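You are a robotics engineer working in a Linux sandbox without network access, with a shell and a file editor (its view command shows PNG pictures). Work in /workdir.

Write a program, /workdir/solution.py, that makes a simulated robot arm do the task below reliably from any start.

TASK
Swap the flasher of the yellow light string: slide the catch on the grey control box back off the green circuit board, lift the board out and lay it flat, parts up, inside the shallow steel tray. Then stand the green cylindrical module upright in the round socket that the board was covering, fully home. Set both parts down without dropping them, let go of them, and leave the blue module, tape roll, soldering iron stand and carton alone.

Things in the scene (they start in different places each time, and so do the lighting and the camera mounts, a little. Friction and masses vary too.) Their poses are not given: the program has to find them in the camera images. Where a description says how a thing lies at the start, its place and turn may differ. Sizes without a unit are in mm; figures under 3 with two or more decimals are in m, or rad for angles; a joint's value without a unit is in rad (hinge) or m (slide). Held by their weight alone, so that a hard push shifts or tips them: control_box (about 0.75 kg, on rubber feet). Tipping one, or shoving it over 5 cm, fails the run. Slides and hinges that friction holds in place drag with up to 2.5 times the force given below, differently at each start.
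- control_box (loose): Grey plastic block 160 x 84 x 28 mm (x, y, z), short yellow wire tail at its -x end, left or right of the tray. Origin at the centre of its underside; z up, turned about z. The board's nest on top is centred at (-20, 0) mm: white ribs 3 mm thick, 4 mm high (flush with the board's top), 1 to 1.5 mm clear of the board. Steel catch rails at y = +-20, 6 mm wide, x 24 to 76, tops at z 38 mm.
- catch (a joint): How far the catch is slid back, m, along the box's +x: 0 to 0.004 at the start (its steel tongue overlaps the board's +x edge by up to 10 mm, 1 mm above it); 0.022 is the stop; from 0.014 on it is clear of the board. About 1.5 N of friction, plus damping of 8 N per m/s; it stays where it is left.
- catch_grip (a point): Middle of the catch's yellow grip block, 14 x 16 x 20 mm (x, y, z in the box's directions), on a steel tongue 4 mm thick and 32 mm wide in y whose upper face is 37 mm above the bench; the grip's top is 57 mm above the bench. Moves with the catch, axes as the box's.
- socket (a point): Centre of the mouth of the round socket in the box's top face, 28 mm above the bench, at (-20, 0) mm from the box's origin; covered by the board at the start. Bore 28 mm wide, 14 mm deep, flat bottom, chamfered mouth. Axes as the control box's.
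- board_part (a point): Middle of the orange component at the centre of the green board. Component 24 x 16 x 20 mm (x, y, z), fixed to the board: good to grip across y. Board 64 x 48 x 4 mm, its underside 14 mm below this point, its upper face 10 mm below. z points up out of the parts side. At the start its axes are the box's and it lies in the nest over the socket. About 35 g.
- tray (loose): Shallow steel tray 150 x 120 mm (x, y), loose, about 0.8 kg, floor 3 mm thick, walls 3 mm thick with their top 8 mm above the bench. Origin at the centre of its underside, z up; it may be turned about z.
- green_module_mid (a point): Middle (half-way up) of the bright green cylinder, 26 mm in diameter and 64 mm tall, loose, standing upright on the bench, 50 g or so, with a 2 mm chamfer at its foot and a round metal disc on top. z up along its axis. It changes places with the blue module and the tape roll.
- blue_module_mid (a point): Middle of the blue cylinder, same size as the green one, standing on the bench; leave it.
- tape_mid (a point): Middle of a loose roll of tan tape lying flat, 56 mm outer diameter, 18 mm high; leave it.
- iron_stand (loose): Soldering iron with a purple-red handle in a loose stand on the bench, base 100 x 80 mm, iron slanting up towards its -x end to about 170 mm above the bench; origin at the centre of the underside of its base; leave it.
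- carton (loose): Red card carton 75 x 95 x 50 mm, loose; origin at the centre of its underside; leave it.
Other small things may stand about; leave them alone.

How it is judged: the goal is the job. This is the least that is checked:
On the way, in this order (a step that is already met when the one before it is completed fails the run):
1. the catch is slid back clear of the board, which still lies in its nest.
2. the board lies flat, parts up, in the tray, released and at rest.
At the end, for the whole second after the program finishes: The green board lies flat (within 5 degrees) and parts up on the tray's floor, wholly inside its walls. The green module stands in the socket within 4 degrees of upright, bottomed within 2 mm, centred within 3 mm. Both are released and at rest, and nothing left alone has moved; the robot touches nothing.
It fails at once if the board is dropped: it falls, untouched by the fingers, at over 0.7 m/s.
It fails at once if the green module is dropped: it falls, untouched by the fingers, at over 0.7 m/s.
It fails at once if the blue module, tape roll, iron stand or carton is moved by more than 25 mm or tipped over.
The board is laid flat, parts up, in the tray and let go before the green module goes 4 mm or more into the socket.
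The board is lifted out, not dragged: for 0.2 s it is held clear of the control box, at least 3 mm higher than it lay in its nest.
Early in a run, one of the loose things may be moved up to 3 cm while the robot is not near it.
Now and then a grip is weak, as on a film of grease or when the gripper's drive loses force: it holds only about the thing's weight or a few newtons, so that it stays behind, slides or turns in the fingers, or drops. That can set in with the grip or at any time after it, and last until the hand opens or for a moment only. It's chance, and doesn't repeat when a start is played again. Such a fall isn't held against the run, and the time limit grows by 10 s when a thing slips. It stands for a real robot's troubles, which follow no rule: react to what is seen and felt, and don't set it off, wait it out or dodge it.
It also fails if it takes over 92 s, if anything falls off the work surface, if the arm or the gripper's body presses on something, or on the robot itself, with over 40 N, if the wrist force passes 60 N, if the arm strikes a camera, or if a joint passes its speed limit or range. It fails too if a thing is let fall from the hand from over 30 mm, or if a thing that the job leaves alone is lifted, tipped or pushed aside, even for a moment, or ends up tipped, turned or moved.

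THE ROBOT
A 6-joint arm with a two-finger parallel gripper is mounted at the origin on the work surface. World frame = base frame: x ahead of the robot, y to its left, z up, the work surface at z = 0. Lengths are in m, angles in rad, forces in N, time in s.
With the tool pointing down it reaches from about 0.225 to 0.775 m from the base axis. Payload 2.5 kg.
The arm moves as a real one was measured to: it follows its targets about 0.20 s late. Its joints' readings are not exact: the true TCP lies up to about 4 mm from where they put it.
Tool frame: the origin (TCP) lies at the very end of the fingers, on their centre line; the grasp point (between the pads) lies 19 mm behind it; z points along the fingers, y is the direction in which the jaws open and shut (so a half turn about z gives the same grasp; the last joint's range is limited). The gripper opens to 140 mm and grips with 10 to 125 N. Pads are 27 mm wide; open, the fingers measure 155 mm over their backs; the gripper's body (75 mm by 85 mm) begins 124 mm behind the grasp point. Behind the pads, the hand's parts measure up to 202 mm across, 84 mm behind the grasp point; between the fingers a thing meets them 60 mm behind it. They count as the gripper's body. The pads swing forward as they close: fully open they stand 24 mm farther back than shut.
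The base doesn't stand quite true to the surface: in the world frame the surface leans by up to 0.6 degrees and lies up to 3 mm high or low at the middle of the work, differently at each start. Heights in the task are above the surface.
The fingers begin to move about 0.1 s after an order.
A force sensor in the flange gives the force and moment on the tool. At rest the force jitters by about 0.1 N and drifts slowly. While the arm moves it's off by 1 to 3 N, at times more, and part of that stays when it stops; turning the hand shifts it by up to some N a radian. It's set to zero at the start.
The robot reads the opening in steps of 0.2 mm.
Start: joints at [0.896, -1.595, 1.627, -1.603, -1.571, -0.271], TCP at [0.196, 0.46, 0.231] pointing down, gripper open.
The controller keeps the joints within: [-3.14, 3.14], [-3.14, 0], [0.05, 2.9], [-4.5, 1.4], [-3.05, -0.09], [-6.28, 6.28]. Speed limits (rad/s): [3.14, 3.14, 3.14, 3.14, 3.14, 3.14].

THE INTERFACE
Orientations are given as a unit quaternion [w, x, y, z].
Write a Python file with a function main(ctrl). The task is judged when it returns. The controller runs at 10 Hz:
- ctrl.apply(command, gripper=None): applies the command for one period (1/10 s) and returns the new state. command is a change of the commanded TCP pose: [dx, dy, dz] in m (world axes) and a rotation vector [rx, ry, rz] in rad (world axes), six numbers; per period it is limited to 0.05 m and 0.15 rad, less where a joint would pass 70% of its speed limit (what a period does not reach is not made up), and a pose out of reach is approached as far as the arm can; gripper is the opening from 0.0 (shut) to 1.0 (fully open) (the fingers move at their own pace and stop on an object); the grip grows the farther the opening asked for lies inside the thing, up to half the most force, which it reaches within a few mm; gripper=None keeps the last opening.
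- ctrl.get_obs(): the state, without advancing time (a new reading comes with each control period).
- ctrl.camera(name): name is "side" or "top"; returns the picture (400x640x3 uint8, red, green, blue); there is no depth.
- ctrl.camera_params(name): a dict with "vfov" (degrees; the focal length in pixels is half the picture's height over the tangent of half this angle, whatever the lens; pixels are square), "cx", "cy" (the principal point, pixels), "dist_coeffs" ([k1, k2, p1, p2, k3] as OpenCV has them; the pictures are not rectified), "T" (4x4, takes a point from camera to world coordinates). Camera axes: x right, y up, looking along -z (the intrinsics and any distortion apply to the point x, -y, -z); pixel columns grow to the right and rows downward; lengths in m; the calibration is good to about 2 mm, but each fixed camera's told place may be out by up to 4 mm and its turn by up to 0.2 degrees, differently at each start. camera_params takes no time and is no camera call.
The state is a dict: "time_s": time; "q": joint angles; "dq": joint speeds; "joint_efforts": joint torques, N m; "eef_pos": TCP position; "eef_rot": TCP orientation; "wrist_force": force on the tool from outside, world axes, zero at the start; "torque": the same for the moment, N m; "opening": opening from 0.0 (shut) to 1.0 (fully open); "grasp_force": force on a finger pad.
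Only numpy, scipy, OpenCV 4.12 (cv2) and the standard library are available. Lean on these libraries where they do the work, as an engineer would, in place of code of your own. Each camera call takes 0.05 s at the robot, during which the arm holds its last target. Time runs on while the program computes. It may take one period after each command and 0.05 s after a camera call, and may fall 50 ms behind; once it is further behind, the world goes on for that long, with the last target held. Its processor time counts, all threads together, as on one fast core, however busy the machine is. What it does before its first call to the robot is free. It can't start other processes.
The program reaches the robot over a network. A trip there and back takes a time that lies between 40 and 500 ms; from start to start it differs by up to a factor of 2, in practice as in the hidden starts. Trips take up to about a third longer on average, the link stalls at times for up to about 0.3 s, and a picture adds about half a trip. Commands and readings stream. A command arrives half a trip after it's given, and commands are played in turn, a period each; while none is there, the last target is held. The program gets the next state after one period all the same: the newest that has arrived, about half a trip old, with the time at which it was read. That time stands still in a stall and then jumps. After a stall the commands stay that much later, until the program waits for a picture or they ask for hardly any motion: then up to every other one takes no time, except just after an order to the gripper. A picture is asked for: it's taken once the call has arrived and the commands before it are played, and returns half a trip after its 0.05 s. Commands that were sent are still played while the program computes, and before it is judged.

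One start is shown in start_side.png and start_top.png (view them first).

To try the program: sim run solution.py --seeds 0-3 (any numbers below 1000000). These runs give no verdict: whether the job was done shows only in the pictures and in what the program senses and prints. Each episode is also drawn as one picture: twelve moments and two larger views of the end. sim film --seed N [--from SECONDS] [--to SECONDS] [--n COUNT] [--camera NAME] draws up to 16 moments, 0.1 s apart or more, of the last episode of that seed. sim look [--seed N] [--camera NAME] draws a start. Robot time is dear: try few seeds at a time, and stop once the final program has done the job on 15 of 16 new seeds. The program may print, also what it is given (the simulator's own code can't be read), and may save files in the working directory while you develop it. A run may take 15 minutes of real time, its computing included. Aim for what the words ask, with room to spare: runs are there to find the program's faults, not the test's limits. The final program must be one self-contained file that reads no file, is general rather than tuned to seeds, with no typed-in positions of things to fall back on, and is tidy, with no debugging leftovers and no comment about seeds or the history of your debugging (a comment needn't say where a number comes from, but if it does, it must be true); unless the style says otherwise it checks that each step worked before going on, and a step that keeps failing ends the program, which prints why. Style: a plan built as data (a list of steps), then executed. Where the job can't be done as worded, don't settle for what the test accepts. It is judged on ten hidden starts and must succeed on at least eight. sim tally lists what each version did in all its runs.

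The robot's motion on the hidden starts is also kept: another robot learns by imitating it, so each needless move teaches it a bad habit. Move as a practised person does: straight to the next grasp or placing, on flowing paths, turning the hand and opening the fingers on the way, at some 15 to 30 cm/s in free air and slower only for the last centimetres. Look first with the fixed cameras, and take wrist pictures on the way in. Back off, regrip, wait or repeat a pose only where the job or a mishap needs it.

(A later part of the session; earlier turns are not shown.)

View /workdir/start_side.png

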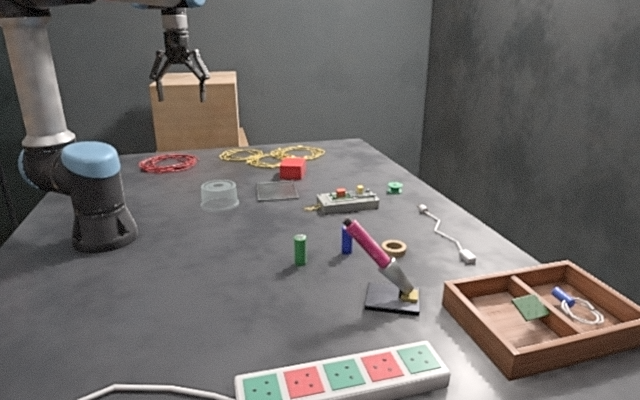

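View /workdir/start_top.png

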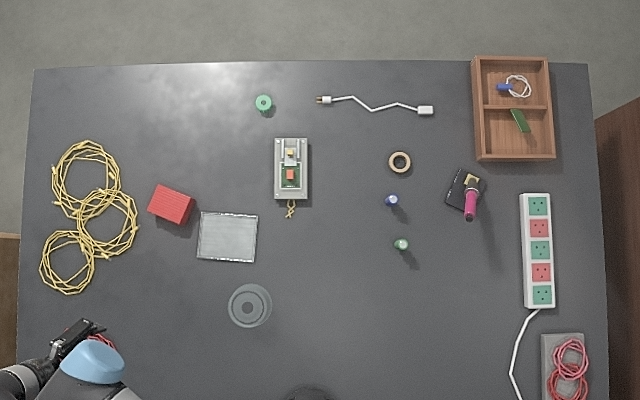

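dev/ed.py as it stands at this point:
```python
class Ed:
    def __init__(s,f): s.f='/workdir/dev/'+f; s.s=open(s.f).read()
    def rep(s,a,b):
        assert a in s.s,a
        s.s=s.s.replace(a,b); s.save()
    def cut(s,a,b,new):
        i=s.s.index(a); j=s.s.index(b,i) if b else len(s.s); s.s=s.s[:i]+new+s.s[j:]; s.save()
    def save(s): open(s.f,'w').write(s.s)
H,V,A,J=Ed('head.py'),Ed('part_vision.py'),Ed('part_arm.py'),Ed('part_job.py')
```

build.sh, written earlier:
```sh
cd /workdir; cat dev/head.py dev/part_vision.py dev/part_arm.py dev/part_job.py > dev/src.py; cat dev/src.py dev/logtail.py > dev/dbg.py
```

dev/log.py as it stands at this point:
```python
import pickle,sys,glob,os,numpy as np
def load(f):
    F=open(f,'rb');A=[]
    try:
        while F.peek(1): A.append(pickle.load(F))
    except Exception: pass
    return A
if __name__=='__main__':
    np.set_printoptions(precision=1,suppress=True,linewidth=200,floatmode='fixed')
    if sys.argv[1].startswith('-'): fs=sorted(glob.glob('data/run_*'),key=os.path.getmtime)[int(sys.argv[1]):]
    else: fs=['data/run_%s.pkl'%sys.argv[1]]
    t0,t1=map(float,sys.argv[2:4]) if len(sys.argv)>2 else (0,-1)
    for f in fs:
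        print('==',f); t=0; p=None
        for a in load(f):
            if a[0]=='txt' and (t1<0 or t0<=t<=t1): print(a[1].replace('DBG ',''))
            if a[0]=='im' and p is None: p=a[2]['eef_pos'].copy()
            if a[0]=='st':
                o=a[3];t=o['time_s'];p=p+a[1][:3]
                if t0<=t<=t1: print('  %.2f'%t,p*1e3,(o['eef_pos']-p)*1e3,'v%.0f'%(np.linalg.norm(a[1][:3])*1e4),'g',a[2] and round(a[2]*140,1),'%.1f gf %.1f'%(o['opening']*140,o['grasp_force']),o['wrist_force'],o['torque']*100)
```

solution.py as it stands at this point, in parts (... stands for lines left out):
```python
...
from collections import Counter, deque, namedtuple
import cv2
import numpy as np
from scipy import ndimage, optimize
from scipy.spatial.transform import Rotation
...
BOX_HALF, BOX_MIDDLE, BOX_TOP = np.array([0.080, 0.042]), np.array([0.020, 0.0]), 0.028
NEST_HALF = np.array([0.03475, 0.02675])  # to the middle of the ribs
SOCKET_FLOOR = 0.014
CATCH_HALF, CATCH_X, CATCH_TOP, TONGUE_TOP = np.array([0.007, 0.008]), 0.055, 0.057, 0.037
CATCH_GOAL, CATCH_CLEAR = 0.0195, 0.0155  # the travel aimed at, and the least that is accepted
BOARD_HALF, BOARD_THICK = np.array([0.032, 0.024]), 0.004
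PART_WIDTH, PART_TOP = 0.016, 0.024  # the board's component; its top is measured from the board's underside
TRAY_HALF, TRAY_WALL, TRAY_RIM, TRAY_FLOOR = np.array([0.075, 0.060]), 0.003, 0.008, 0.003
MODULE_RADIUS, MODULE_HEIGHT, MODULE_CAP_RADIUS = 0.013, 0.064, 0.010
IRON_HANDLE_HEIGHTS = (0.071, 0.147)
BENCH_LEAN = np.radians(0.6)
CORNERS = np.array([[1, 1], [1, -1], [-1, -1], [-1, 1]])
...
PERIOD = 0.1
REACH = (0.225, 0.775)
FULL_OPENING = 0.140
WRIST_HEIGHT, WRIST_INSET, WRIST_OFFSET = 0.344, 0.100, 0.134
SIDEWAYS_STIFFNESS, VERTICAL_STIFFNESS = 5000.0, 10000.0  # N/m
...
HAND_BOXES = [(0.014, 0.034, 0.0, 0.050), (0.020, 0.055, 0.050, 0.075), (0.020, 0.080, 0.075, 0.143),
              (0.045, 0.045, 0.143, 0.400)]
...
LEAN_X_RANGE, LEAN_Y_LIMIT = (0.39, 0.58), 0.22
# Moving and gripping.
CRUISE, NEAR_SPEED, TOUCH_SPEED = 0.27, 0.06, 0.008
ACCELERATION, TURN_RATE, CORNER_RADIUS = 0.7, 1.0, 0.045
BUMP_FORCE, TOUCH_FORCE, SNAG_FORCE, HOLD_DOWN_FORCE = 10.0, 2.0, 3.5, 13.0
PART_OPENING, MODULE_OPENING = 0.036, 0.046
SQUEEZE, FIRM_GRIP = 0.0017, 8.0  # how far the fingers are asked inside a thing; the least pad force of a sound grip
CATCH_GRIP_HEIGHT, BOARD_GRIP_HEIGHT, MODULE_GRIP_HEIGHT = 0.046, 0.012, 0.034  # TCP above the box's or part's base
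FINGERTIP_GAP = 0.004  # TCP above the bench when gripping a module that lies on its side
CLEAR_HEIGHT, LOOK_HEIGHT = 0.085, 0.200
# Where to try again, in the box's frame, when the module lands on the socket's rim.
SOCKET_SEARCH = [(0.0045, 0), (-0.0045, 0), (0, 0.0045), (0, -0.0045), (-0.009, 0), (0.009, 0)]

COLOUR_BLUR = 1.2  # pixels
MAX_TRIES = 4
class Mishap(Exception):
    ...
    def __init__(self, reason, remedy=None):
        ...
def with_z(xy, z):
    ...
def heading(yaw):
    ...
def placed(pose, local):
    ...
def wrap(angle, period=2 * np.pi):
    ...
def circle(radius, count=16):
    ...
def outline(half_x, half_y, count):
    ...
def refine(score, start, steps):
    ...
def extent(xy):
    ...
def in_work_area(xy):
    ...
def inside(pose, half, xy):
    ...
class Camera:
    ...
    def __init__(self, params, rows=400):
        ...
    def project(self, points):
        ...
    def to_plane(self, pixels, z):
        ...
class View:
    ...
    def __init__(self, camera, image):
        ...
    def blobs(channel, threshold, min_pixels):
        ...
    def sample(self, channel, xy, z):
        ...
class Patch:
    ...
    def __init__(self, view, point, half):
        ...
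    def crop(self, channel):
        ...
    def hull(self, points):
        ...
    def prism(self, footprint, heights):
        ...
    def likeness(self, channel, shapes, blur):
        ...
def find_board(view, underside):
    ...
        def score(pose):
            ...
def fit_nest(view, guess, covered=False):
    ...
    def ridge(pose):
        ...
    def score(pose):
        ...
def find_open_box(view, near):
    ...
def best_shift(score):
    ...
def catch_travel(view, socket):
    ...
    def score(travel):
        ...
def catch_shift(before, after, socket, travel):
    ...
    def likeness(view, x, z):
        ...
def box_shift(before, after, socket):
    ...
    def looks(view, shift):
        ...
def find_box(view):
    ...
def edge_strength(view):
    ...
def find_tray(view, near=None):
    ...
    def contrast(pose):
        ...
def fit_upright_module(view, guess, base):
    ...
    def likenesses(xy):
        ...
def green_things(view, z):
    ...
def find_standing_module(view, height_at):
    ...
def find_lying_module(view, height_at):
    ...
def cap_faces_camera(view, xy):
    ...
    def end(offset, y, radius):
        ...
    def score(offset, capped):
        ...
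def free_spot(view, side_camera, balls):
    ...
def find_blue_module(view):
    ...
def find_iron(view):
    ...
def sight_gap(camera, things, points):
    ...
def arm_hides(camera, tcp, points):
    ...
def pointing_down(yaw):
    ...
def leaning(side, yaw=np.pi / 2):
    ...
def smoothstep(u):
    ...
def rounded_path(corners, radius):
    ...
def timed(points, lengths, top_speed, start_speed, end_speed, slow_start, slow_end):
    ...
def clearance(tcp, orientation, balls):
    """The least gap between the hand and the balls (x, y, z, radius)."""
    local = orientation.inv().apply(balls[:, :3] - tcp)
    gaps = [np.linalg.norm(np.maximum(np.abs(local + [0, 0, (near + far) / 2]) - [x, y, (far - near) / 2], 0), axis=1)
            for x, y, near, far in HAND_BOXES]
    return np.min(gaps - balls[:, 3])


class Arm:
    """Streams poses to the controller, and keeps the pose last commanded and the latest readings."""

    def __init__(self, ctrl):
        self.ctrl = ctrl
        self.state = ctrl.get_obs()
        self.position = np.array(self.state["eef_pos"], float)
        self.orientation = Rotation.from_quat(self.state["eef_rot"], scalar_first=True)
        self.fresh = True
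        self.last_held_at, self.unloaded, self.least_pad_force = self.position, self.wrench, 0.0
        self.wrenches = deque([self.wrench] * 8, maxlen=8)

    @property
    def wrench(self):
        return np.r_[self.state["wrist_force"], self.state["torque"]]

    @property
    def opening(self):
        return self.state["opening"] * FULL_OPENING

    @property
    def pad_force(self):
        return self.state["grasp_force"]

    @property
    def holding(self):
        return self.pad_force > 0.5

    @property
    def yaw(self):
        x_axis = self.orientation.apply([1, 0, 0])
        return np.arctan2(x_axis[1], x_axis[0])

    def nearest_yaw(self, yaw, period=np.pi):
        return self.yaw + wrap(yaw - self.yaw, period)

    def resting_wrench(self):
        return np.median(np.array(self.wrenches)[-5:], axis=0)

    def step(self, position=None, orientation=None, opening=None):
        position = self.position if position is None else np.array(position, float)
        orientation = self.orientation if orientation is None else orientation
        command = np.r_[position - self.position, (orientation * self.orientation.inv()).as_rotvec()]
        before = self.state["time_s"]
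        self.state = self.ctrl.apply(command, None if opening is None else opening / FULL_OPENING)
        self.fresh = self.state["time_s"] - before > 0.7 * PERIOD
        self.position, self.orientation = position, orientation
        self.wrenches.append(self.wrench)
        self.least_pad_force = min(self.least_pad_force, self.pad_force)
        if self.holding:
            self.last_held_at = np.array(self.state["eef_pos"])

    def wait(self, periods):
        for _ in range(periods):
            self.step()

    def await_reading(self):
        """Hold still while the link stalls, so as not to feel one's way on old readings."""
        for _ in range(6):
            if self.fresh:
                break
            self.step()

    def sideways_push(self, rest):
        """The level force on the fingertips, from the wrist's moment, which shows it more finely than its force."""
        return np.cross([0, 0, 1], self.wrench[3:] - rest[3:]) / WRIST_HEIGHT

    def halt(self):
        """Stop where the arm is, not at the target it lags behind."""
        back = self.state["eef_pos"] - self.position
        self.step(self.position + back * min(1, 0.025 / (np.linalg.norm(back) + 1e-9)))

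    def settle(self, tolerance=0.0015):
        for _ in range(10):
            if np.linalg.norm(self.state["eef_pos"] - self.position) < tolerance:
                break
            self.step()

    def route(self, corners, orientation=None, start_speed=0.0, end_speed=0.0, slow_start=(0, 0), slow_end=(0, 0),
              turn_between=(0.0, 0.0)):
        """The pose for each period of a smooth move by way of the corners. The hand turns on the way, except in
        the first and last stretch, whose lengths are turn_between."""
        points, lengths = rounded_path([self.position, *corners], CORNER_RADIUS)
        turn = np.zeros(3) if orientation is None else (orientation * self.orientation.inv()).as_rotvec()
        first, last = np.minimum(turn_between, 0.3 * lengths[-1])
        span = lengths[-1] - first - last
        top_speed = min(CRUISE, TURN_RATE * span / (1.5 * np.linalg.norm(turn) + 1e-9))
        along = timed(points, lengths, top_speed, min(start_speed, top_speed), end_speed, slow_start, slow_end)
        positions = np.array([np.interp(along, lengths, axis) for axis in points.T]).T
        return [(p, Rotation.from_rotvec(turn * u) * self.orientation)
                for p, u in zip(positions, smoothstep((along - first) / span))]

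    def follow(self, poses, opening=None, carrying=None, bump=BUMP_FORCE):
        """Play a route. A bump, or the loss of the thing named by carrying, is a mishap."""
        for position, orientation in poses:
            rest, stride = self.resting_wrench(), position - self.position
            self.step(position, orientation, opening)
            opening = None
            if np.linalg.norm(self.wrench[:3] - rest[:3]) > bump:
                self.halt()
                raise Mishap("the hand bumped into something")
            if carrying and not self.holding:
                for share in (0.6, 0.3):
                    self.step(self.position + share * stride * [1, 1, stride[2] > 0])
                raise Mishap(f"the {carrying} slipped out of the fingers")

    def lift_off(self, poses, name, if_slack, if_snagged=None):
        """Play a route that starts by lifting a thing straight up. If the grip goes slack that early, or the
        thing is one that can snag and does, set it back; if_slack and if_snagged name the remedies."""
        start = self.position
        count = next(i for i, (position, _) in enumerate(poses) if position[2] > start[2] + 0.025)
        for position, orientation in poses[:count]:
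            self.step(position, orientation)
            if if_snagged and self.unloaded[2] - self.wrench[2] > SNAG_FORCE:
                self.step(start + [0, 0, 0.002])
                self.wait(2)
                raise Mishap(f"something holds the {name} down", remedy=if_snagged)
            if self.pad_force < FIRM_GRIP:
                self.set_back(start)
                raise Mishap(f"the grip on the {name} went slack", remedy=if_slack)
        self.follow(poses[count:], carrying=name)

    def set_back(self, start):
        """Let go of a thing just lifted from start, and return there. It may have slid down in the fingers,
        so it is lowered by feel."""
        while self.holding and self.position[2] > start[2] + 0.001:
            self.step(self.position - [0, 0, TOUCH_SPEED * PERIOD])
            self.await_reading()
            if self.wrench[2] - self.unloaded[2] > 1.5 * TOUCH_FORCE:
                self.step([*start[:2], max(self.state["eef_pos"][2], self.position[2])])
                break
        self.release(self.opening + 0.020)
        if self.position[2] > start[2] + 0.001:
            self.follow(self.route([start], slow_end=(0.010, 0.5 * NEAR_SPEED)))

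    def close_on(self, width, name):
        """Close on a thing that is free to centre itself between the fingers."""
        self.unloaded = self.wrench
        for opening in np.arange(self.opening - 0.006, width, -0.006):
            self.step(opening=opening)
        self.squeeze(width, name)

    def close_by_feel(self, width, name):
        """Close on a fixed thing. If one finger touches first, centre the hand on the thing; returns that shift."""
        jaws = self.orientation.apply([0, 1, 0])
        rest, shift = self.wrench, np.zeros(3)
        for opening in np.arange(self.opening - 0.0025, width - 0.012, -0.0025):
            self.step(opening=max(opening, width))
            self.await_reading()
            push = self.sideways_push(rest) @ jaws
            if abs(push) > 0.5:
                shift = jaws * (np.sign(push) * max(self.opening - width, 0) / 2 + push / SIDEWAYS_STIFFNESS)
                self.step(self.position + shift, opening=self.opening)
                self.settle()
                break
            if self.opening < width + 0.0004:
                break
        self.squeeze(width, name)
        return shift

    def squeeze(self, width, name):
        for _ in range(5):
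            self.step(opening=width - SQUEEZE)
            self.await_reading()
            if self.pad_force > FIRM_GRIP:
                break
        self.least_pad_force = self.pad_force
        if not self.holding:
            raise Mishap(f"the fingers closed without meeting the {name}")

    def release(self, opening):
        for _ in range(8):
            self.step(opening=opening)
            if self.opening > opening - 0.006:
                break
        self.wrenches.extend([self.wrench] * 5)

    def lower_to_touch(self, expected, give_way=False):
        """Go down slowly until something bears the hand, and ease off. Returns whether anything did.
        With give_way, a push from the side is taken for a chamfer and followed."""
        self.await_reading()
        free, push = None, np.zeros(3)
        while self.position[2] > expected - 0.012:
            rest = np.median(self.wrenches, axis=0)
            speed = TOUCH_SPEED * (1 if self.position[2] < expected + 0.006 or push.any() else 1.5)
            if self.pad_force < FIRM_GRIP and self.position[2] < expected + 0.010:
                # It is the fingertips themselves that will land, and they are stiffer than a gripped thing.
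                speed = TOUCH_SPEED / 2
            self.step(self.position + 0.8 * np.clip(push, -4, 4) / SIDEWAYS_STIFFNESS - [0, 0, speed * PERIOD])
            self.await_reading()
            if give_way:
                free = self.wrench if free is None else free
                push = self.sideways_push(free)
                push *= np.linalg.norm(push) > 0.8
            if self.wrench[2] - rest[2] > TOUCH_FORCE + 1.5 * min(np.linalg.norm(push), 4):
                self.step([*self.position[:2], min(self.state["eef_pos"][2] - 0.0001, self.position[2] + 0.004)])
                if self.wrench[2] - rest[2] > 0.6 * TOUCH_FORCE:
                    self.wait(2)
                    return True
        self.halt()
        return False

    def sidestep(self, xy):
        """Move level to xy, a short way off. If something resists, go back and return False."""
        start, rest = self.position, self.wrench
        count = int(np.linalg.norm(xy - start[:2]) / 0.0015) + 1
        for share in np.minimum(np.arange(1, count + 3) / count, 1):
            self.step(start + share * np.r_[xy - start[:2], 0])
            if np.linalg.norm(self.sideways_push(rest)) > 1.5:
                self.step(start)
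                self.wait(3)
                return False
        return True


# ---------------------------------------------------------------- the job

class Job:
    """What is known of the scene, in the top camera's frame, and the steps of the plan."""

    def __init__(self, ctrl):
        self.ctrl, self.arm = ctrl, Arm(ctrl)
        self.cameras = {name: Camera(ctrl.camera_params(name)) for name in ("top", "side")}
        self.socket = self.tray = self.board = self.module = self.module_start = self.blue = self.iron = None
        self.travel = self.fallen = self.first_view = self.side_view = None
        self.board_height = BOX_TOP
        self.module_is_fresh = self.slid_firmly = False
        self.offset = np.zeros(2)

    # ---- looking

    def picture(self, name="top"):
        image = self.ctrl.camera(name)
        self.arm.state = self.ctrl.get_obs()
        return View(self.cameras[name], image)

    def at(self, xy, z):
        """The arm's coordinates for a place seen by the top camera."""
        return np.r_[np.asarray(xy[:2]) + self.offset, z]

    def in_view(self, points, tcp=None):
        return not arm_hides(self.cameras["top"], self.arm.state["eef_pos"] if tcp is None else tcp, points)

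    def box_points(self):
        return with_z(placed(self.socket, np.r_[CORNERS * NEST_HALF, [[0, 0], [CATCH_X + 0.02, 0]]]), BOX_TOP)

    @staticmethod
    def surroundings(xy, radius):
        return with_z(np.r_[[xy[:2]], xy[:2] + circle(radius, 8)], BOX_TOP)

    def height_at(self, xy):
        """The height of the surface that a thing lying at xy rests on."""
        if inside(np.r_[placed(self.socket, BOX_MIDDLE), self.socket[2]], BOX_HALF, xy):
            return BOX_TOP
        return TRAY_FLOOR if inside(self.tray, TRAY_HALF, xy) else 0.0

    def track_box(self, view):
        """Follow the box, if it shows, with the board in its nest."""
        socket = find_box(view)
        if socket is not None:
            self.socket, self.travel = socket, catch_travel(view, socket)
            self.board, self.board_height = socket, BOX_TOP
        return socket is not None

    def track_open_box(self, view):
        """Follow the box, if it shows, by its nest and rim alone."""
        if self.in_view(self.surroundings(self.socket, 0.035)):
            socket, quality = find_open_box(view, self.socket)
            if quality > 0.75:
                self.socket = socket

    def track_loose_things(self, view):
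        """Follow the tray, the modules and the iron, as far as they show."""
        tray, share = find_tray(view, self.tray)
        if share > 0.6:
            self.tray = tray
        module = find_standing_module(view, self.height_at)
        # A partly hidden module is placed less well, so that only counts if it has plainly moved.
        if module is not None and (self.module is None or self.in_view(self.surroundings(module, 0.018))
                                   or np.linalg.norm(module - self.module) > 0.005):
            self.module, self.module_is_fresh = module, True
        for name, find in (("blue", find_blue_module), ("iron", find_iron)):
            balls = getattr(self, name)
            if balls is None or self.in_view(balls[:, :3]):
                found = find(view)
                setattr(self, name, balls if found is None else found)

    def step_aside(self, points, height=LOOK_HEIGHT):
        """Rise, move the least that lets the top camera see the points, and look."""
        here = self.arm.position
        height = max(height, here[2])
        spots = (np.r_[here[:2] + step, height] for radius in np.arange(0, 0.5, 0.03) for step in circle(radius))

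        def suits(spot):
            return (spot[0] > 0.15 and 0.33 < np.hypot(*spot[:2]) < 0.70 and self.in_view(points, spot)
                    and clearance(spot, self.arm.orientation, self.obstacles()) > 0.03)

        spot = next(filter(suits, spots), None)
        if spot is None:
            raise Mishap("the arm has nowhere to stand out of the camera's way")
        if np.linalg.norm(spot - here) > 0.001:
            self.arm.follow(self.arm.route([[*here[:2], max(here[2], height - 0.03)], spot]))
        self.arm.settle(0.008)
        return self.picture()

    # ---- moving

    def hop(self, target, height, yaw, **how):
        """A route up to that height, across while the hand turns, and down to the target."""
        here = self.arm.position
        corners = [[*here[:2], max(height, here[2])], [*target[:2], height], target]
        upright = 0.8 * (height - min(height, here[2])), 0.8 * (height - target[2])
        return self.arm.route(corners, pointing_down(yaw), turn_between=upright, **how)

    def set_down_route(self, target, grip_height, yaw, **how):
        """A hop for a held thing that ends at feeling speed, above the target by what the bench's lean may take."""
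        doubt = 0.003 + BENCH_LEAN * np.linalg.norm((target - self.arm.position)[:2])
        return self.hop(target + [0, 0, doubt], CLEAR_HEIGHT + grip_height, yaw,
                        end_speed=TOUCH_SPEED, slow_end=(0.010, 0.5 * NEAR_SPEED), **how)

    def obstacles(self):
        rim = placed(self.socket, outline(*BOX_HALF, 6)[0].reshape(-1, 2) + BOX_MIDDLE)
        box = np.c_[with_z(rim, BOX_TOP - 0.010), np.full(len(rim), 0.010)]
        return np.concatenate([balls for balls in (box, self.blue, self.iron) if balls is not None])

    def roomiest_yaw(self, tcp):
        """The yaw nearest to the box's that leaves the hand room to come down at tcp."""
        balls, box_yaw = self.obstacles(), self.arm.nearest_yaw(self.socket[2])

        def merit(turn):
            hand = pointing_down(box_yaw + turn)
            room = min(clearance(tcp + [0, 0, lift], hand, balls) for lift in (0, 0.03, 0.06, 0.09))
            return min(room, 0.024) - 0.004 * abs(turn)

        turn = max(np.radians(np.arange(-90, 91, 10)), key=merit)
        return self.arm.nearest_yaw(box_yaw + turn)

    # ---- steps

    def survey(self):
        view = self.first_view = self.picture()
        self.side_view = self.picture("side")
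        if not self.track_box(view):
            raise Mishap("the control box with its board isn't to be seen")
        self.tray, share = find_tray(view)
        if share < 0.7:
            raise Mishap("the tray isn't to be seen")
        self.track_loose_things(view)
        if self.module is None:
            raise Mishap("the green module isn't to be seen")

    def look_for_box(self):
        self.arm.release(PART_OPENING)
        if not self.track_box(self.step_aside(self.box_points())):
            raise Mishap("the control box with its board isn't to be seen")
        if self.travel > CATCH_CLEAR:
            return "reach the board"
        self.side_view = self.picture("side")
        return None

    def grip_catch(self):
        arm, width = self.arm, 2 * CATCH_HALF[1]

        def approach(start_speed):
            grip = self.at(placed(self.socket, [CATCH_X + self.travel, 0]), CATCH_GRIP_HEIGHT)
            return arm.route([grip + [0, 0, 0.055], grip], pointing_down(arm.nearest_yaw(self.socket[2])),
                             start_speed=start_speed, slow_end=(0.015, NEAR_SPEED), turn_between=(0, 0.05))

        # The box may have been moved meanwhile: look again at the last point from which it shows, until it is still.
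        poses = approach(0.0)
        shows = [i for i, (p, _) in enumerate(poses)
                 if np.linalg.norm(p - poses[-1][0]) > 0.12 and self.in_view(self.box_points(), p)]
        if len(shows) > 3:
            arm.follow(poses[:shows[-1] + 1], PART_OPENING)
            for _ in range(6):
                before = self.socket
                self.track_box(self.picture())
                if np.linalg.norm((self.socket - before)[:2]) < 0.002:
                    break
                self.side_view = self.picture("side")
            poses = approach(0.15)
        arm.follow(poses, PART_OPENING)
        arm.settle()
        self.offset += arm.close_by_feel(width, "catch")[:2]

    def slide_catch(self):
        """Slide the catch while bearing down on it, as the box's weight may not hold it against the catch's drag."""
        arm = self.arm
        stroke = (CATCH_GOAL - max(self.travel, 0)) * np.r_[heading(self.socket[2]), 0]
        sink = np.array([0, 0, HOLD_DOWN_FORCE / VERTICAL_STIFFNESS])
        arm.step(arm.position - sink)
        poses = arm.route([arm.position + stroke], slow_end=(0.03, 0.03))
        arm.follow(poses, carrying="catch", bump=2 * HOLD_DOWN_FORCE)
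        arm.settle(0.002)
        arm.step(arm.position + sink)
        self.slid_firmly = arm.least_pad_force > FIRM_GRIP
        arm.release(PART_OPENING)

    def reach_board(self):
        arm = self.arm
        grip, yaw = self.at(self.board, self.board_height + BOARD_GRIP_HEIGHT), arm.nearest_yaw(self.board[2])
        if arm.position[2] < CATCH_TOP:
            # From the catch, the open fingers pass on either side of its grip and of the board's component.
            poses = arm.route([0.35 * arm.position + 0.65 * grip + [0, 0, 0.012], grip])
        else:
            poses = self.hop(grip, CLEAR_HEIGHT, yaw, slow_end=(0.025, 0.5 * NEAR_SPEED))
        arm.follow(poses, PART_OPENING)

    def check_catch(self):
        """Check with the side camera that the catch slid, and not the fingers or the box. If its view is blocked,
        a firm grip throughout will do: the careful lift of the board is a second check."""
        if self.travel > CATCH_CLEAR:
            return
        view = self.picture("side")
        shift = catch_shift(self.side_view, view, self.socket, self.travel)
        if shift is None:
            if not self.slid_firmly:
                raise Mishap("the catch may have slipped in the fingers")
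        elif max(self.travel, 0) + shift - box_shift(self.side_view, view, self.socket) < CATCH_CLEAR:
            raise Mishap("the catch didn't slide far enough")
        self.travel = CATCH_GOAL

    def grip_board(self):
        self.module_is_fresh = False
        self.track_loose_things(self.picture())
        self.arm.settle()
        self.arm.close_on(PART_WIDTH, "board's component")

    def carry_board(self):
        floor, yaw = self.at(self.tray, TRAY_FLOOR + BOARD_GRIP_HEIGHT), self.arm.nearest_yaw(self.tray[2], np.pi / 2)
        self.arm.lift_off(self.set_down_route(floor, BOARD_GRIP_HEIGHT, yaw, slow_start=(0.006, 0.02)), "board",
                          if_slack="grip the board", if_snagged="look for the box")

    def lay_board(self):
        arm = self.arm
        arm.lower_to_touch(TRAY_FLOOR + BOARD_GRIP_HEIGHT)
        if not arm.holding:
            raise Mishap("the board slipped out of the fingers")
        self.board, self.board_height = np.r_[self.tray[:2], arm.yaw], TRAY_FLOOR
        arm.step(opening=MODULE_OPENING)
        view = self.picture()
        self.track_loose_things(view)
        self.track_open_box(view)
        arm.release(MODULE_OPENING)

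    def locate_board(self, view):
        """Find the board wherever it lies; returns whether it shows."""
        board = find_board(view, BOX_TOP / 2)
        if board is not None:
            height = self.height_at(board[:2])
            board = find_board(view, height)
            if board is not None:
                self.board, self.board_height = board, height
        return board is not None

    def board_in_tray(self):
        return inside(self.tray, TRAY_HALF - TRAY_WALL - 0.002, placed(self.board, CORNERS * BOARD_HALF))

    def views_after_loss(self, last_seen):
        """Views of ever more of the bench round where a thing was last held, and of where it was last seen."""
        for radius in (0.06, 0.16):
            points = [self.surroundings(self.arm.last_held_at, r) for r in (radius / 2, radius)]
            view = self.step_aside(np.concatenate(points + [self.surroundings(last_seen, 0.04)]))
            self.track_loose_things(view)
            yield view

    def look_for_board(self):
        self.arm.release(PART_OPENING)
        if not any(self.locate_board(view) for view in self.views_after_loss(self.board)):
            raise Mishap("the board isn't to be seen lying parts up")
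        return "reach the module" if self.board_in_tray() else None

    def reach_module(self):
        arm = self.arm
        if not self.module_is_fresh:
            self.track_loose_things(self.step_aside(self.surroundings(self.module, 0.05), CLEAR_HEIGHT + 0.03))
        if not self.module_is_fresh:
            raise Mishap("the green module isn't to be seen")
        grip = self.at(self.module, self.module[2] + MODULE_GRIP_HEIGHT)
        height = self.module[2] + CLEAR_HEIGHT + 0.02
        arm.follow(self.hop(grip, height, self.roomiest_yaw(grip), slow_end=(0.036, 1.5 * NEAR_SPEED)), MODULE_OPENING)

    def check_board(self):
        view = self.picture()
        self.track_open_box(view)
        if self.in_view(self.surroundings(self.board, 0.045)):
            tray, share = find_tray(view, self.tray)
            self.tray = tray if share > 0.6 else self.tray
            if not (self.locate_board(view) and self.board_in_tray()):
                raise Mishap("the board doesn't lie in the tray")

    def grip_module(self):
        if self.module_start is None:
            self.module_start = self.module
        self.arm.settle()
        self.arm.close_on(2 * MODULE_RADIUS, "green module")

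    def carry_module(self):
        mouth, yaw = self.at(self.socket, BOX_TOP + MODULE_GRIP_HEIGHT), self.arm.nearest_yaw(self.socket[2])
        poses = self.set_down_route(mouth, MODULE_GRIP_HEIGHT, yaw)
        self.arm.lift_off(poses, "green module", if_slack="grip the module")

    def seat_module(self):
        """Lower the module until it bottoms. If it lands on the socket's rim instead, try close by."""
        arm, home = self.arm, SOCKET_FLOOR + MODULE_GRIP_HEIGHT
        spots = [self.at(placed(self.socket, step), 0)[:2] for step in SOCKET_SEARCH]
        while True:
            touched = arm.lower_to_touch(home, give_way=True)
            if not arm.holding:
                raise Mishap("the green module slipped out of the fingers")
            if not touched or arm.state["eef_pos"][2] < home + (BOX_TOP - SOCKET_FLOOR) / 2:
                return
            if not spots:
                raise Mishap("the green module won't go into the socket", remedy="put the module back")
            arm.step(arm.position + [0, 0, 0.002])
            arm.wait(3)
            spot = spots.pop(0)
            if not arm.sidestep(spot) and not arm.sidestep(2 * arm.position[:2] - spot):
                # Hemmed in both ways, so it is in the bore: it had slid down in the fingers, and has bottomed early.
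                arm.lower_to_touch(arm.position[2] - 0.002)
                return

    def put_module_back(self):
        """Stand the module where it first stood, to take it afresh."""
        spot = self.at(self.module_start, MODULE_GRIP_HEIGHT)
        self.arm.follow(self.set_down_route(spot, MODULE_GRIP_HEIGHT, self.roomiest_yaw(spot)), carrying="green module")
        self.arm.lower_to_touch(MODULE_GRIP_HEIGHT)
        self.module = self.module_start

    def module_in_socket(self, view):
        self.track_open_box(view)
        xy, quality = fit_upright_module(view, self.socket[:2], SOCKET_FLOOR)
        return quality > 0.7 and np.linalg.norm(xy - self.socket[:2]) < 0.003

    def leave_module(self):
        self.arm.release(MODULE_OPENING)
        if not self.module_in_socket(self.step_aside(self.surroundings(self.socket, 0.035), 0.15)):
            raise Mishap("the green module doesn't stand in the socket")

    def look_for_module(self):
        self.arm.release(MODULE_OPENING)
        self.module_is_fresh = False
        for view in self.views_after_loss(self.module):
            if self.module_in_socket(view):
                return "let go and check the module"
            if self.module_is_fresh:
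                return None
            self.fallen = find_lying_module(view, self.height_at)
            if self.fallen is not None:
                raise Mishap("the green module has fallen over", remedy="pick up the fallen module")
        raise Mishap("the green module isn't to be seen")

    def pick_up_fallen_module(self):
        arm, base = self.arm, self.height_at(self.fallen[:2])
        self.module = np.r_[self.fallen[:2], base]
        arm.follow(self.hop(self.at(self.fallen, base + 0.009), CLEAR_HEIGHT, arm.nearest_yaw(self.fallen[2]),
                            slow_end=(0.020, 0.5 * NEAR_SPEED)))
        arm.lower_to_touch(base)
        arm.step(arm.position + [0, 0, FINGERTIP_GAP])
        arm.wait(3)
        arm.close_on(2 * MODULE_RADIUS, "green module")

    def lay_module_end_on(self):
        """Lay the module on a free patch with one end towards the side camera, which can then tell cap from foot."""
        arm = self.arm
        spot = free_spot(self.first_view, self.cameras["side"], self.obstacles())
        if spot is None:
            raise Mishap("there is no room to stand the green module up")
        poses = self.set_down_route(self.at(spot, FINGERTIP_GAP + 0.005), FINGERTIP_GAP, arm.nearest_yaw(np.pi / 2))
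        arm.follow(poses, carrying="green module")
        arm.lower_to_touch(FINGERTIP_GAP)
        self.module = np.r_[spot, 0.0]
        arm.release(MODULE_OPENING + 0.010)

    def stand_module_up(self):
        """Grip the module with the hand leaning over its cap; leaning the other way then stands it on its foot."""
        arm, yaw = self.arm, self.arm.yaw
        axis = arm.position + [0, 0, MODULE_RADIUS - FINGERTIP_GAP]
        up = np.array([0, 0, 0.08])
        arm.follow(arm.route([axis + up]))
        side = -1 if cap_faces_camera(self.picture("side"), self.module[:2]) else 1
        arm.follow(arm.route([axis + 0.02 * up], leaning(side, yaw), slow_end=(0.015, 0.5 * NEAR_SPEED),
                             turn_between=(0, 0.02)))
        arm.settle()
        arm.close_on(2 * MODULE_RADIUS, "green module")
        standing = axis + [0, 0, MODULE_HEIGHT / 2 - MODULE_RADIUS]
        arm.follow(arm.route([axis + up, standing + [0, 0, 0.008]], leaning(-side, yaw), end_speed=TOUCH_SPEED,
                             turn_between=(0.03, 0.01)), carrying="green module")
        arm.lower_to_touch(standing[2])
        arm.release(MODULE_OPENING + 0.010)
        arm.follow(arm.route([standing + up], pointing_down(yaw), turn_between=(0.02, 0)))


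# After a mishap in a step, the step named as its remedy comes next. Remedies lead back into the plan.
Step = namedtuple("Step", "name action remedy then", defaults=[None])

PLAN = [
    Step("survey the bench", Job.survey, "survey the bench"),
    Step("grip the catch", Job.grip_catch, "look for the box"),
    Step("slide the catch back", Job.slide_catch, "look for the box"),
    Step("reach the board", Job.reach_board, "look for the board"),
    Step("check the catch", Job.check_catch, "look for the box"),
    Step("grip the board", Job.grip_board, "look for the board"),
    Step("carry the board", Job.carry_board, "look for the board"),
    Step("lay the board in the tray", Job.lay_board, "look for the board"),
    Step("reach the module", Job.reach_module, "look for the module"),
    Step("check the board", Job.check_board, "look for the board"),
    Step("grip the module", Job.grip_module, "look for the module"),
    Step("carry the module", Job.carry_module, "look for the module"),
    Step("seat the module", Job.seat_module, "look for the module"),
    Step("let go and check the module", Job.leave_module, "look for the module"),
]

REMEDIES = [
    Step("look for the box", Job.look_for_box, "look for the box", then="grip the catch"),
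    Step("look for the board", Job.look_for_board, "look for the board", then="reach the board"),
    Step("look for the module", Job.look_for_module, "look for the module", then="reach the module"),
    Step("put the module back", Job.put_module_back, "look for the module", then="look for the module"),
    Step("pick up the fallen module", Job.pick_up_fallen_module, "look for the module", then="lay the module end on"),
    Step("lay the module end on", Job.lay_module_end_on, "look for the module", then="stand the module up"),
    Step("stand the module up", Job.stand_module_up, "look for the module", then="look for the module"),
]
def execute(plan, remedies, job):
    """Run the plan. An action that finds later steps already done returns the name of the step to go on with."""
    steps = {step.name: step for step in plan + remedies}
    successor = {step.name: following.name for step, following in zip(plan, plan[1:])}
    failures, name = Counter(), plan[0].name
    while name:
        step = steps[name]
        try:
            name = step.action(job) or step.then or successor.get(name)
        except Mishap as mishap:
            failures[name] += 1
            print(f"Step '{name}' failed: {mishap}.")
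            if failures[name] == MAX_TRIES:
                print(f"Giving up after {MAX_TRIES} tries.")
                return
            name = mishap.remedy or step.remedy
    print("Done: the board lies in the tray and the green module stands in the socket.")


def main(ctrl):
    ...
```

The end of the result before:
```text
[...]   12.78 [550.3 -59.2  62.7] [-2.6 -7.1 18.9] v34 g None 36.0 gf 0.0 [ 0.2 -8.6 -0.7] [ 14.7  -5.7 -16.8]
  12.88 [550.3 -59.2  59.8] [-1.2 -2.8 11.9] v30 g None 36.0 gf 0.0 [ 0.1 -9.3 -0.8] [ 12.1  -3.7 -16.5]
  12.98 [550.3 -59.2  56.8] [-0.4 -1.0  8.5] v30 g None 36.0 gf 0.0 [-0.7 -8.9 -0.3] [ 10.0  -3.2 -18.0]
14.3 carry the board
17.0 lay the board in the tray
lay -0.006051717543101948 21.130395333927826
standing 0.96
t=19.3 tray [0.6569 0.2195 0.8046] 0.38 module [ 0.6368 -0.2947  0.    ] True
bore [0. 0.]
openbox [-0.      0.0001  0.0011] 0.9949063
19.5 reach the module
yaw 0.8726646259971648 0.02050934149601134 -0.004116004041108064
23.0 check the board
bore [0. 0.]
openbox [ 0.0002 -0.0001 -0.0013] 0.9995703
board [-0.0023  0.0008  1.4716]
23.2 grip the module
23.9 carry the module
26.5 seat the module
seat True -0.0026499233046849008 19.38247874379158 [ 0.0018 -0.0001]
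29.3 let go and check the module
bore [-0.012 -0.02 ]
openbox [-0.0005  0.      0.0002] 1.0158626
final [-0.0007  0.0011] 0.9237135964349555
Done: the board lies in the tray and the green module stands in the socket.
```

```bash
cd /workdir; python3 - <<'E'
import sys,glob; sys.path.insert(0,'dev')
from log import load
import numpy as np
g=np.array([[a[3]['grasp_force'],a[3]['opening']*140] for f in glob.glob('data/run_*') for a in load(f) if a[0]=='st'])
print(len(g),(g[:,0]==0).sum(),(g[:,0]<0).sum()); print(np.round(g[(g[:,0]!=0)&(g[:,0]<0.6)],3).tolist())
E
cd dev; python3 - <<'E'
from ed import *
A.rep("self.pad_force > 0.5","self.pad_force > 0.1")
H.rep("FINGERTIP_GAP = 0.004","SLIP_ALLOWANCE = 0.012  # how far a thing may have slid down in the fingers\nFINGERTIP_GAP = 0.004")
J.cut("    def carry_board(self):","    def lay_board(self):",'''    def route_to_tray(self, allowance=0.0, **how):
        floor = self.at(self.tray, TRAY_FLOOR + BOARD_GRIP_HEIGHT + allowance)
        return self.set_down_route(floor, BOARD_GRIP_HEIGHT, self.arm.nearest_yaw(self.tray[2], np.pi / 2), **how)

    def carry_board(self):
        self.arm.lift_off(self.route_to_tray(slow_start=(0.006, 0.02)), "board",
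                          if_slack="grip the board", if_snagged="look for the box")

    def carry_board_on(self):
        if not self.arm.holding:
            return "look for the board"
        self.arm.follow(self.route_to_tray(SLIP_ALLOWANCE), carrying="board")
        return None

''')
J.cut("    def carry_module(self):","    def seat_module(self):",'''    def route_to_socket(self, allowance=0.0):
        mouth = self.at(self.socket, BOX_TOP + MODULE_GRIP_HEIGHT + allowance)
        return self.set_down_route(mouth, MODULE_GRIP_HEIGHT, self.arm.nearest_yaw(self.socket[2]))

    def carry_module(self):
        self.arm.lift_off(self.route_to_socket(), "green module", if_slack="grip the module")

    def carry_module_on(self):
        if not self.arm.holding:
            return "look for the module"
        self.arm.follow(self.route_to_socket(SLIP_ALLOWANCE), carrying="green module")
        return None

''')
J.rep('Job.carry_board, "look for the board")','Job.carry_board, "carry the board on")')
J.rep('Job.carry_module, "look for the module")','Job.carry_module, "carry the module on")')
J.rep('''    Step("look for the board", Job''','''    Step("carry the board on", Job.carry_board_on, "carry the board on", then="lay the board in the tray"),
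    Step("look for the board", Job''')
J.rep('''    Step("look for the module", Job''','''    Step("carry the module on", Job.carry_module_on, "carry the module on", then="seat the module"),
    Step("look for the module", Job''')
J.rep("An action that finds later steps already done returns the name of the step to go on with.","An action that finds things other than planned returns the name of the step to go on with.")
E
cat >> inj.py <<'E'
def dip(at):
    def f(job,orig):
        arm=job.arm; st=arm.step; n=[0]
        def step(position=None,orientation=None,opening=None):
            n[0]+=1
            st(position,orientation,opening)
            if n[0]==at: arm.state=dict(arm.state,grasp_force=0.0)
        arm.step=step
        try: return orig(job)
        finally: del arm.step
    return f
E
cd ..; sh dev/build.sh; awk 'length>120' solution.py; (cat dev/src.py dev/inj.py; echo "_once(Job,'carry the board',blip(3,6,.016));_once(Job,'carry the board',dip(12),1);_once(Job,'carry the module',dip(10))"; cat dev/logtail.py) > dev/inj1.py; sim run dev/inj1.py --seeds 26 | head -12;  python3 dev/log.py -1 8 16 | cut -c1-135; python3 dev/log.py -1 | tail -22
```

```text
5202 2637 0
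[[0.206, 25.87], [0.203, 26.268], [0.212, 27.064], [0.212, 27.064], [0.2, 30.049], [0.288, 25.87], [0.228, 27.064], [0.003, 16.716], [0.419, 15.92], [0.549, 16.119], [0.245, 19.502], [0.168, 16.517], [0.007, 28.258], [0.028, 28.258], [0.576, 23.681], [0.045, 18.905], [0.516, 16.119], [0.163, 16.119], [0.509, 24.278]]
seed 26: ran (29.19 s, 0.35 s of it while the program computed)
  peaks (forces smoothed over 0.04 s; joint_speed as a share of its limit): {'wrist_N': 27.7, 'joint_speed': 0.31}
  printed:
    /workdir/data/run_4411017.pkl
    Step 'carry the board' failed: the grip on the board went slack.
    Step 'carry the board' failed: the board slipped out of the fingers.
    Step 'carry the module' failed: the green module slipped out of the fingers.
    Done: the board lies in the tray and the green module stands in the socket.
seed 26 drawn, picture: /workdir/pics/film_45_26.png
1 run
== data/run_4411017.pkl
  8.03 [ 483.4 -126.9   39.9] [0.1 0.1 0.1] v0 g 24.0 30.4 gf 0.0 [-0.1 -0.3 -0.1] [-1.2 -1.4  1.4]
  8.13 [ 483.4 -126.9   39.9] [0.0 0.0 0.0] v0 g 18.0 24.7 gf 0.0 [ 0.2 -0.1 -0.2] [-1.1 -2.1  1.0]
  8.24 [ 483.4 -126.9   39.9] [0.0 0.0 0.0] v0 g 14.3 18.3 gf 0.0 [ 0.3 -0.1 -0.1] [-1.6 -1.9  0.1]
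  8.32 [ 483.4 -126.9   39.9] [ 0.0 -0.0  0.1] v0 g 14.3 15.1 gf 14.0 [ 0.2 -0.3  2.7] [-2.7 -0.2  1.5]
8.3 carry the board
  8.43 [ 483.4 -126.9   40.9] [ 0.1 -0.0 -0.9] v10 g None 14.9 gf 17.3 [ 0.2 -0.2  1.1] [1.5 1.1 1.0]
  8.54 [ 483.4 -126.9   42.8] [-0.0  0.0 -2.7] v19 g None 14.9 gf 17.2 [ 0.3 -0.1 -1.0] [-1.1 -2.2  1.1]
  8.63 [ 483.4 -126.9   44.7] [-0.1  0.0 -3.9] v19 g 16.8 14.9 gf 17.2 [-0.1 -0.2 -0.7] [-0.1 -2.5  1.0]
  8.73 [ 483.4 -126.9   47.2] [-0.0  0.0 -5.0] v25 g None 16.7 gf 0.0 [-0.1 -0.3 -0.2] [-1.1 -0.9  1.0]
  8.84 [ 483.4 -126.9   46.4] [-0.0  0.0 -2.2] v8 g None 16.7 gf 0.0 [-0.5 -0.4 -0.1] [-0.7 -2.9 -0.1]
  8.94 [ 483.4 -126.9   45.6] [ 0.1 -0.0  0.2] v8 g 14.3 16.7 gf 0.0 [-0.1 -0.1 -0.2] [-1.2 -3.0  0.0]
  9.04 [ 483.4 -126.9   44.8] [ 0.1 -0.1  1.3] v8 g None 14.9 gf 15.2 [-0.6 -0.1  1.9] [ 3.8  8.5 -0.1]
  9.13 [ 483.4 -126.9   44.0] [ 0.2 -0.1  2.0] v8 g None 14.9 gf 16.0 [-1.8  0.9  8.3] [28.1 56.6  0.7]
  9.23 [ 483.4 -126.9   46.0] [ 0.2 -0.1 -0.6] v20 g None 14.9 gf 15.8 [-0.0 -0.7  1.6] [-15.9  -8.0   0.0]
  9.33 [ 483.4 -126.9   46.0] [ 0.0 -0.0 -1.0] v0 g 34.9 15.9 gf 2.5 [-0.0 -0.5 -0.6] [-2.2 -2.2  0.4]
  9.43 [ 483.4 -126.9   46.0] [-0.0 -0.0 -0.6] v0 g 34.9 23.7 gf 0.0 [-0.1 -0.4 -0.1] [-1.6 -1.1 -0.3]
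  9.53 [ 483.4 -126.9   46.0] [ 0.0  0.0 -0.2] v0 g 34.9 34.8 gf 0.0 [-0.2 -0.3 -0.2] [-0.3 -2.5  1.7]
  9.63 [ 483.4 -126.9   44.2] [0.0 0.0 1.7] v18 g None 34.8 gf 0.0 [-0.1 -0.3 -0.2] [-0.2 -2.3  0.3]
  9.74 [ 483.4 -126.9   41.7] [ 0.0 -0.0  3.9] v25 g None 34.8 gf 0.0 [-0.2 -0.2  0.1] [-1.5 -1.6 -0.3]
  9.83 [ 483.4 -126.9   39.9] [ 0.0 -0.0  4.5] v18 g None 34.8 gf 0.0 [ 0.0 -0.4 -0.1] [-1.2 -0.4  0.3]
Step 'carry the board' failed: the grip on the board went slack.
9.8 grip the board
standing 0.94
t=10.0 tray [0.6228 0.1733 1.4322] 1.0 module [ 0.3948 -0.2121  0.    ] False
  10.06 [ 483.4 -126.9   39.9] [-0.0  0.0  0.9] v0 g None 34.8 gf 0.0 [ 0.1 -0.0 -0.2] [-1.2 -1.4  0.4]
  10.17 [ 483.4 -126.9   39.9] [-0.0 -0.0  0.3] v0 g 28.8 34.8 gf 0.0 [-0.3 -0.5  0.0] [-2.5 -1.2  0.1]
  10.26 [ 483.4 -126.9   39.9] [-0.0  0.0  0.2] v0 g 22.8 29.3 gf 0.0 [-0.5 -0.3  0.1] [-1.9 -0.5 -0.7]
  10.36 [ 483.4 -126.9   39.9] [-0.0  0.0  0.1] v0 g 16.8 23.1 gf 0.0 [-0.0 -0.5  0.0] [-2.8 -0.5  0.7]
  10.47 [ 483.4 -126.9   39.9] [-0.0  0.0  0.0] v0 g 14.3 17.1 gf 0.0 [ 0.1 -0.5 -0.0] [-0.6 -0.7 -0.1]
  10.56 [ 483.4 -126.9   39.9] [ 0.1 -0.1  0.1] v0 g 14.3 14.9 gf 17.0 [-0.8 -0.0  1.5] [2.2 8.3 0.1]
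10.6 carry the board
  10.67 [ 483.4 -126.9   40.9] [ 0.1 -0.0 -0.9] v10 g None 14.9 gf 17.3 [-0.3 -0.3  1.2] [-1.6  2.8 -0.2]
  10.77 [ 483.4 -126.9   42.8] [-0.0  0.0 -2.6] v19 g None 14.9 gf 17.2 [-0.2 -0.3 -0.7] [-1.8 -0.4 -0.0]
  10.87 [ 483.4 -126.9   44.7] [-0.1  0.0 -3.7] v19 g None 14.9 gf 17.2 [-0.1 -0.3 -0.8] [-1.7 -0.6  0.1]
  10.95 [ 483.4 -126.9   47.2] [-0.0  0.0 -5.0] v25 g None 14.9 gf 17.2 [-0.6 -0.1 -0.6] [-1.1 -2.5  0.9]
  11.06 [ 483.4 -126.9   55.0] [ -0.0   0.0 -11.0] v78 g None 14.9 gf 17.2 [-0.1 -0.0 -1.0] [-1.2 -2.3  0.5]
  11.17 [ 483.4 -126.8   69.2] [ -0.1   0.0 -22.3] v142 g None 14.9 gf 17.2 [ 0.1  0.0 -1.3] [-0.9 -2.1  0.3]
  11.26 [ 484.9 -123.8   81.8] [ -1.6  -3.0 -29.3] v130 g None 14.9 gf 17.2 [-0.4  0.0 -1.6] [ 0.3 -2.6  0.2]
  11.36 [ 488.7 -115.5   90.6] [ -5.1 -11.0 -27.9] v126 g None 14.9 gf 17.2 [-0.0 -1.4 -1.4] [-4.1 -1.7  1.9]
  11.47 [ 495.8 -100.5   95.8] [-10.7 -23.4 -20.9] v174 g None 14.9 gf 17.2 [-0.3 -1.5 -0.9] [-7.8 -0.5  1.9]
  11.57 [505.9 -79.0  96.9] [-17.6 -38.4 -12.4] v239 g None 14.9 gf 17.2 [-0.8 -1.3  0.3] [-11.0   2.3   1.6]
  11.66 [516.9 -55.3  96.9] [-23.4 -51.2  -6.2] v261 g None 14.9 gf 17.2 [-0.5 -1.5  0.4] [-13.0   4.2  -0.4]
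  11.76 [528.0 -31.7  96.9] [-26.3 -57.7  -2.5] v261 g None 14.9 gf 17.2 [ 0.1 -0.8  0.0] [-9.9  1.6  2.4]
  11.85 [534.7 -17.5  96.9] [-23.9 -52.9  -1.0] v157 g None 14.9 gf 17.2 [-0.4 -0.4  0.2] [-4.5 -0.8  2.7]
  11.86 [538.0 -10.4  96.9] [-26.4 -58.2  -0.9] v78 g None 14.9 gf 17.2 [-0.5 -0.6  0.1] [-5.1 -0.5  1.8]
Step 'carry the board' failed: the board slipped out of the fingers.
11.9 carry the board on
  12.06 [539.3  -7.6  96.9] [-10.3 -23.2  -0.1] v32 g None 14.9 gf 17.2 [-0.2  0.6 -1.1] [ 17.5 -10.0   0.9]
  12.16 [543.3   1.0  96.9] [-10.8 -23.4  -0.0] v94 g None 14.9 gf 17.2 [-0.7 -0.0 -1.0] [ 3.0 -4.5  1.0]
  12.26 [550.0  15.2  96.9] [-14.9 -31.9  -0.0] v157 g None 14.9 gf 17.2 [-0.4 -0.4 -0.4] [ 1.6 -3.3  1.8]
  12.37 [559.3  35.2  96.9] [-21.8 -46.5  -0.1] v220 g None 14.9 gf 17.2 [-0.3 -0.7 -0.6] [-4.3  0.4  1.2]
  12.46 [570.2  58.3  96.9] [-30.0 -64.1   0.0] v256 g None 14.9 gf 17.2 [-0.8 -1.1 -0.8] [-10.6   3.8   0.2]
  12.57 [581.0  81.5  96.9] [-35.8 -76.7  -0.0] v256 g None 14.9 gf 17.2 [-0.4 -2.1 -0.3] [-12.7   4.2   2.6]
  12.67 [591.9 104.7  96.9] [-39.5 -85.2   0.1] v256 g None 14.9 gf 17.2 [-1.4 -1.7 -0.4] [-11.3   4.2   1.2]
  12.77 [602.7 127.8  96.9] [-41.2 -89.3   0.1] v256 g None 14.9 gf 17.2 [-0.5 -0.8 -0.3] [-7.1  2.0  0.8]
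  12.87 [612.1 147.7  95.1] [-40.2 -87.7   2.0] v220 g None 14.9 gf 17.2 [-0.5 -1.2 -1.1] [-3.9 -0.5  1.2]
  12.96 [618.3 161.0  89.0] [-36.7 -80.4   8.1] v159 g None 14.9 gf 17.2 [-0.6 -0.4 -0.1] [-1.2 -0.8  1.9]
  13.06 [621.8 168.6  79.4] [-29.5 -65.2  17.8] v128 g None 14.9 gf 17.2 [ 0.3 -0.5  0.2] [ 0.9 -2.0  1.2]
  13.16 [623.2 171.4  65.4] [-20.7 -46.3  31.0] v143 g None 14.9 gf 17.2 [ 0.4  0.2 -0.5] [ 7.2 -6.8  2.2]
  13.26 [623.2 171.5  51.2] [-12.3 -28.0  42.2] v143 g None 14.9 gf 17.2 [0.5 0.4 0.0] [ 9.8 -6.1  0.9]
  13.37 [623.2 171.5  43.2] [ -6.0 -13.8  43.2] v80 g None 14.9 gf 17.2 [0.3 0.2 0.0] [10.0 -6.4  2.0]
  13.47 [623.2 171.5  40.0] [-2.5 -6.0 36.2] v32 g None 14.9 gf 17.2 [0.0 0.5 0.1] [ 9.1 -4.3  1.8]
  13.56 [623.2 171.5  37.2] [-0.9 -2.5 27.6] v28 g None 14.9 gf 17.2 [-0.2  0.4  0.3] [ 3.9 -3.6  0.4]
  13.67 [623.2 171.5  34.3] [-0.4 -0.8 18.5] v28 g None 14.9 gf 17.2 [-0.7 -0.4 -1.0] [ 0.4 -1.6  1.6]
  13.76 [623.2 171.5  32.0] [-0.3 -0.4 13.9] v23 g None 14.9 gf 17.2 [-0.1 -0.3 -1.0] [-0.3 -0.8 -0.0]
13.8 lay the board in the tray
  13.87 [623.2 171.5  30.8] [-0.1 -0.1 10.1] v12 g None 14.9 gf 17.2 [-0.3 -0.5 -0.7] [-1.3 -0.9  0.7]
  13.97 [623.2 171.5  29.6] [-0.1 -0.0  7.7] v12 g None 14.9 gf 17.2 [-0.1 -0.3 -0.6] [-1.2 -1.0  1.7]
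  14.07 [623.2 171.5  28.4] [-0.1 -0.0  6.1] v12 g None 14.9 gf 17.2 [-0.4 -0.4 -0.4] [-0.5 -0.4 -0.3]
  14.17 [623.2 171.5  27.2] [-0.1 -0.0  5.2] v12 g None 14.9 gf 17.2 [ 0.1 -0.3 -0.3] [-1.6 -0.4  0.2]
  14.27 [623.2 171.5  26.0] [-0.0  0.0  4.9] v12 g None 14.9 gf 17.2 [-0.1  0.1 -0.5] [-1.2 -0.2  0.1]
  14.37 [623.2 171.5  24.8] [-0.1  0.0  4.8] v12 g None 14.9 gf 17.2 [-0.3 -0.3 -0.5] [-1.4 -1.0  0.1]
  14.46 [623.2 171.5  23.6] [-0.0 -0.0  4.8] v12 g None 14.9 gf 17.2 [-0.7 -0.4 -0.3] [ 0.1 -1.0  0.1]
  14.56 [623.2 171.5  22.4] [-0.0 -0.0  4.8] v12 g None 14.9 gf 17.2 [-0.3 -0.5 -0.5] [-0.6 -0.5  1.5]
  14.67 [623.2 171.5  21.2] [-0.0  0.0  4.7] v12 g None 14.9 gf 17.2 [-0.5 -0.6 -0.6] [-0.8 -1.5  1.3]
  14.77 [623.2 171.5  20.0] [-0.1 -0.0  4.7] v12 g None 14.9 gf 17.2 [-0.2 -0.5 -0.4] [-1.5 -0.5  1.5]
  14.87 [623.2 171.5  19.2] [-0.0 -0.0  4.3] v8 g None 14.9 gf 17.2 [-0.2 -0.7 -0.4] [-1.8  0.1  2.2]
  14.96 [623.2 171.5  18.4] [ 0.0 -0.0  4.0] v8 g None 14.9 gf 17.2 [-0.2 -0.8 -0.6] [-0.3 -0.9  2.2]
  15.07 [623.2 171.5  17.6] [-0.0  0.0  3.5] v8 g None 14.9 gf 17.2 [-0.2 -0.8 -0.5] [-0.9 -1.2  1.7]
  15.17 [623.2 171.5  16.8] [-0.1 -0.0  3.2] v8 g None 14.9 gf 17.2 [-0.1 -0.4 -0.2] [-0.6 -0.9  2.0]
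  15.27 [623.2 171.5  16.0] [-0.0  0.0  3.2] v8 g None 14.9 gf 17.2 [-0.3 -0.2 -0.7] [-0.8 -1.5  1.5]
  15.37 [623.2 171.5  15.2] [-0.0  0.0  3.1] v8 g None 14.9 gf 17.2 [-0.4 -0.4 -0.5] [-0.7 -1.6  0.3]
  15.46 [623.2 171.5  14.4] [-0.0  0.1  3.2] v8 g None 14.9 gf 17.2 [-0.2 -0.1 -0.2] [-1.8  0.6 -0.3]
  15.57 [623.2 171.5  13.6] [-0.0  0.0  3.1] v8 g None 14.9 gf 17.2 [-0.6 -0.6 -0.2] [-0.5  0.5 -0.9]
  15.67 [623.2 171.5  12.8] [-0.0 -0.0  3.1] v8 g None 14.9 gf 17.2 [-0.6 -0.3 -0.2] [-1.4  0.3 -0.3]
  15.76 [623.2 171.5  12.0] [-0.0  0.0  3.2] v8 g None 14.9 gf 17.2 [-0.4 -0.4 -0.1] [-1.4 -1.1  1.3]
  15.87 [623.2 171.5  11.2] [-0.1  0.0  3.1] v8 g None 14.9 gf 17.2 [-0.3 -0.5 -0.5] [-0.3  0.1  0.7]
  15.97 [623.2 171.5  10.4] [0.3 0.1 3.6] v8 g None 14.9 gf 18.0 [-2.1 -0.7  8.9] [ 0.5 55.4  0.5]
lay -0.0012522902133213151 19.603231251239777
standing 0.95
t=16.5 tray [0.6105 0.1639 1.7319] 0.36 module [ 0.395 -0.212  0.   ] True
bore [0. 0.]
openbox [0.     0.0005 0.0012] 0.94154596
16.7 reach the module
yaw 0.17453292519943295 0.023301868299202267 0.023182407236041896
19.7 check the board
bore [0. 0.]
openbox [-0.0002  0.0001 -0.0015] 0.8060378
board [ 0.0012 -0.0038  1.5637]
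19.8 grip the module
20.5 carry the module
Step 'carry the module' failed: the green module slipped out of the fingers.
21.7 carry the module on
22.6 seat the module
seat True 3.8324778708985485e-05 16.871862765401602 [0. 0.]
25.8 let go and check the module
bore [ 0.034 -0.016]
openbox [-0.     -0.0001  0.0037] 0.748991
final [-0.0004  0.0004] 0.946495329450729
Done: the board lies in the tray and the green module stands in the socket.
```

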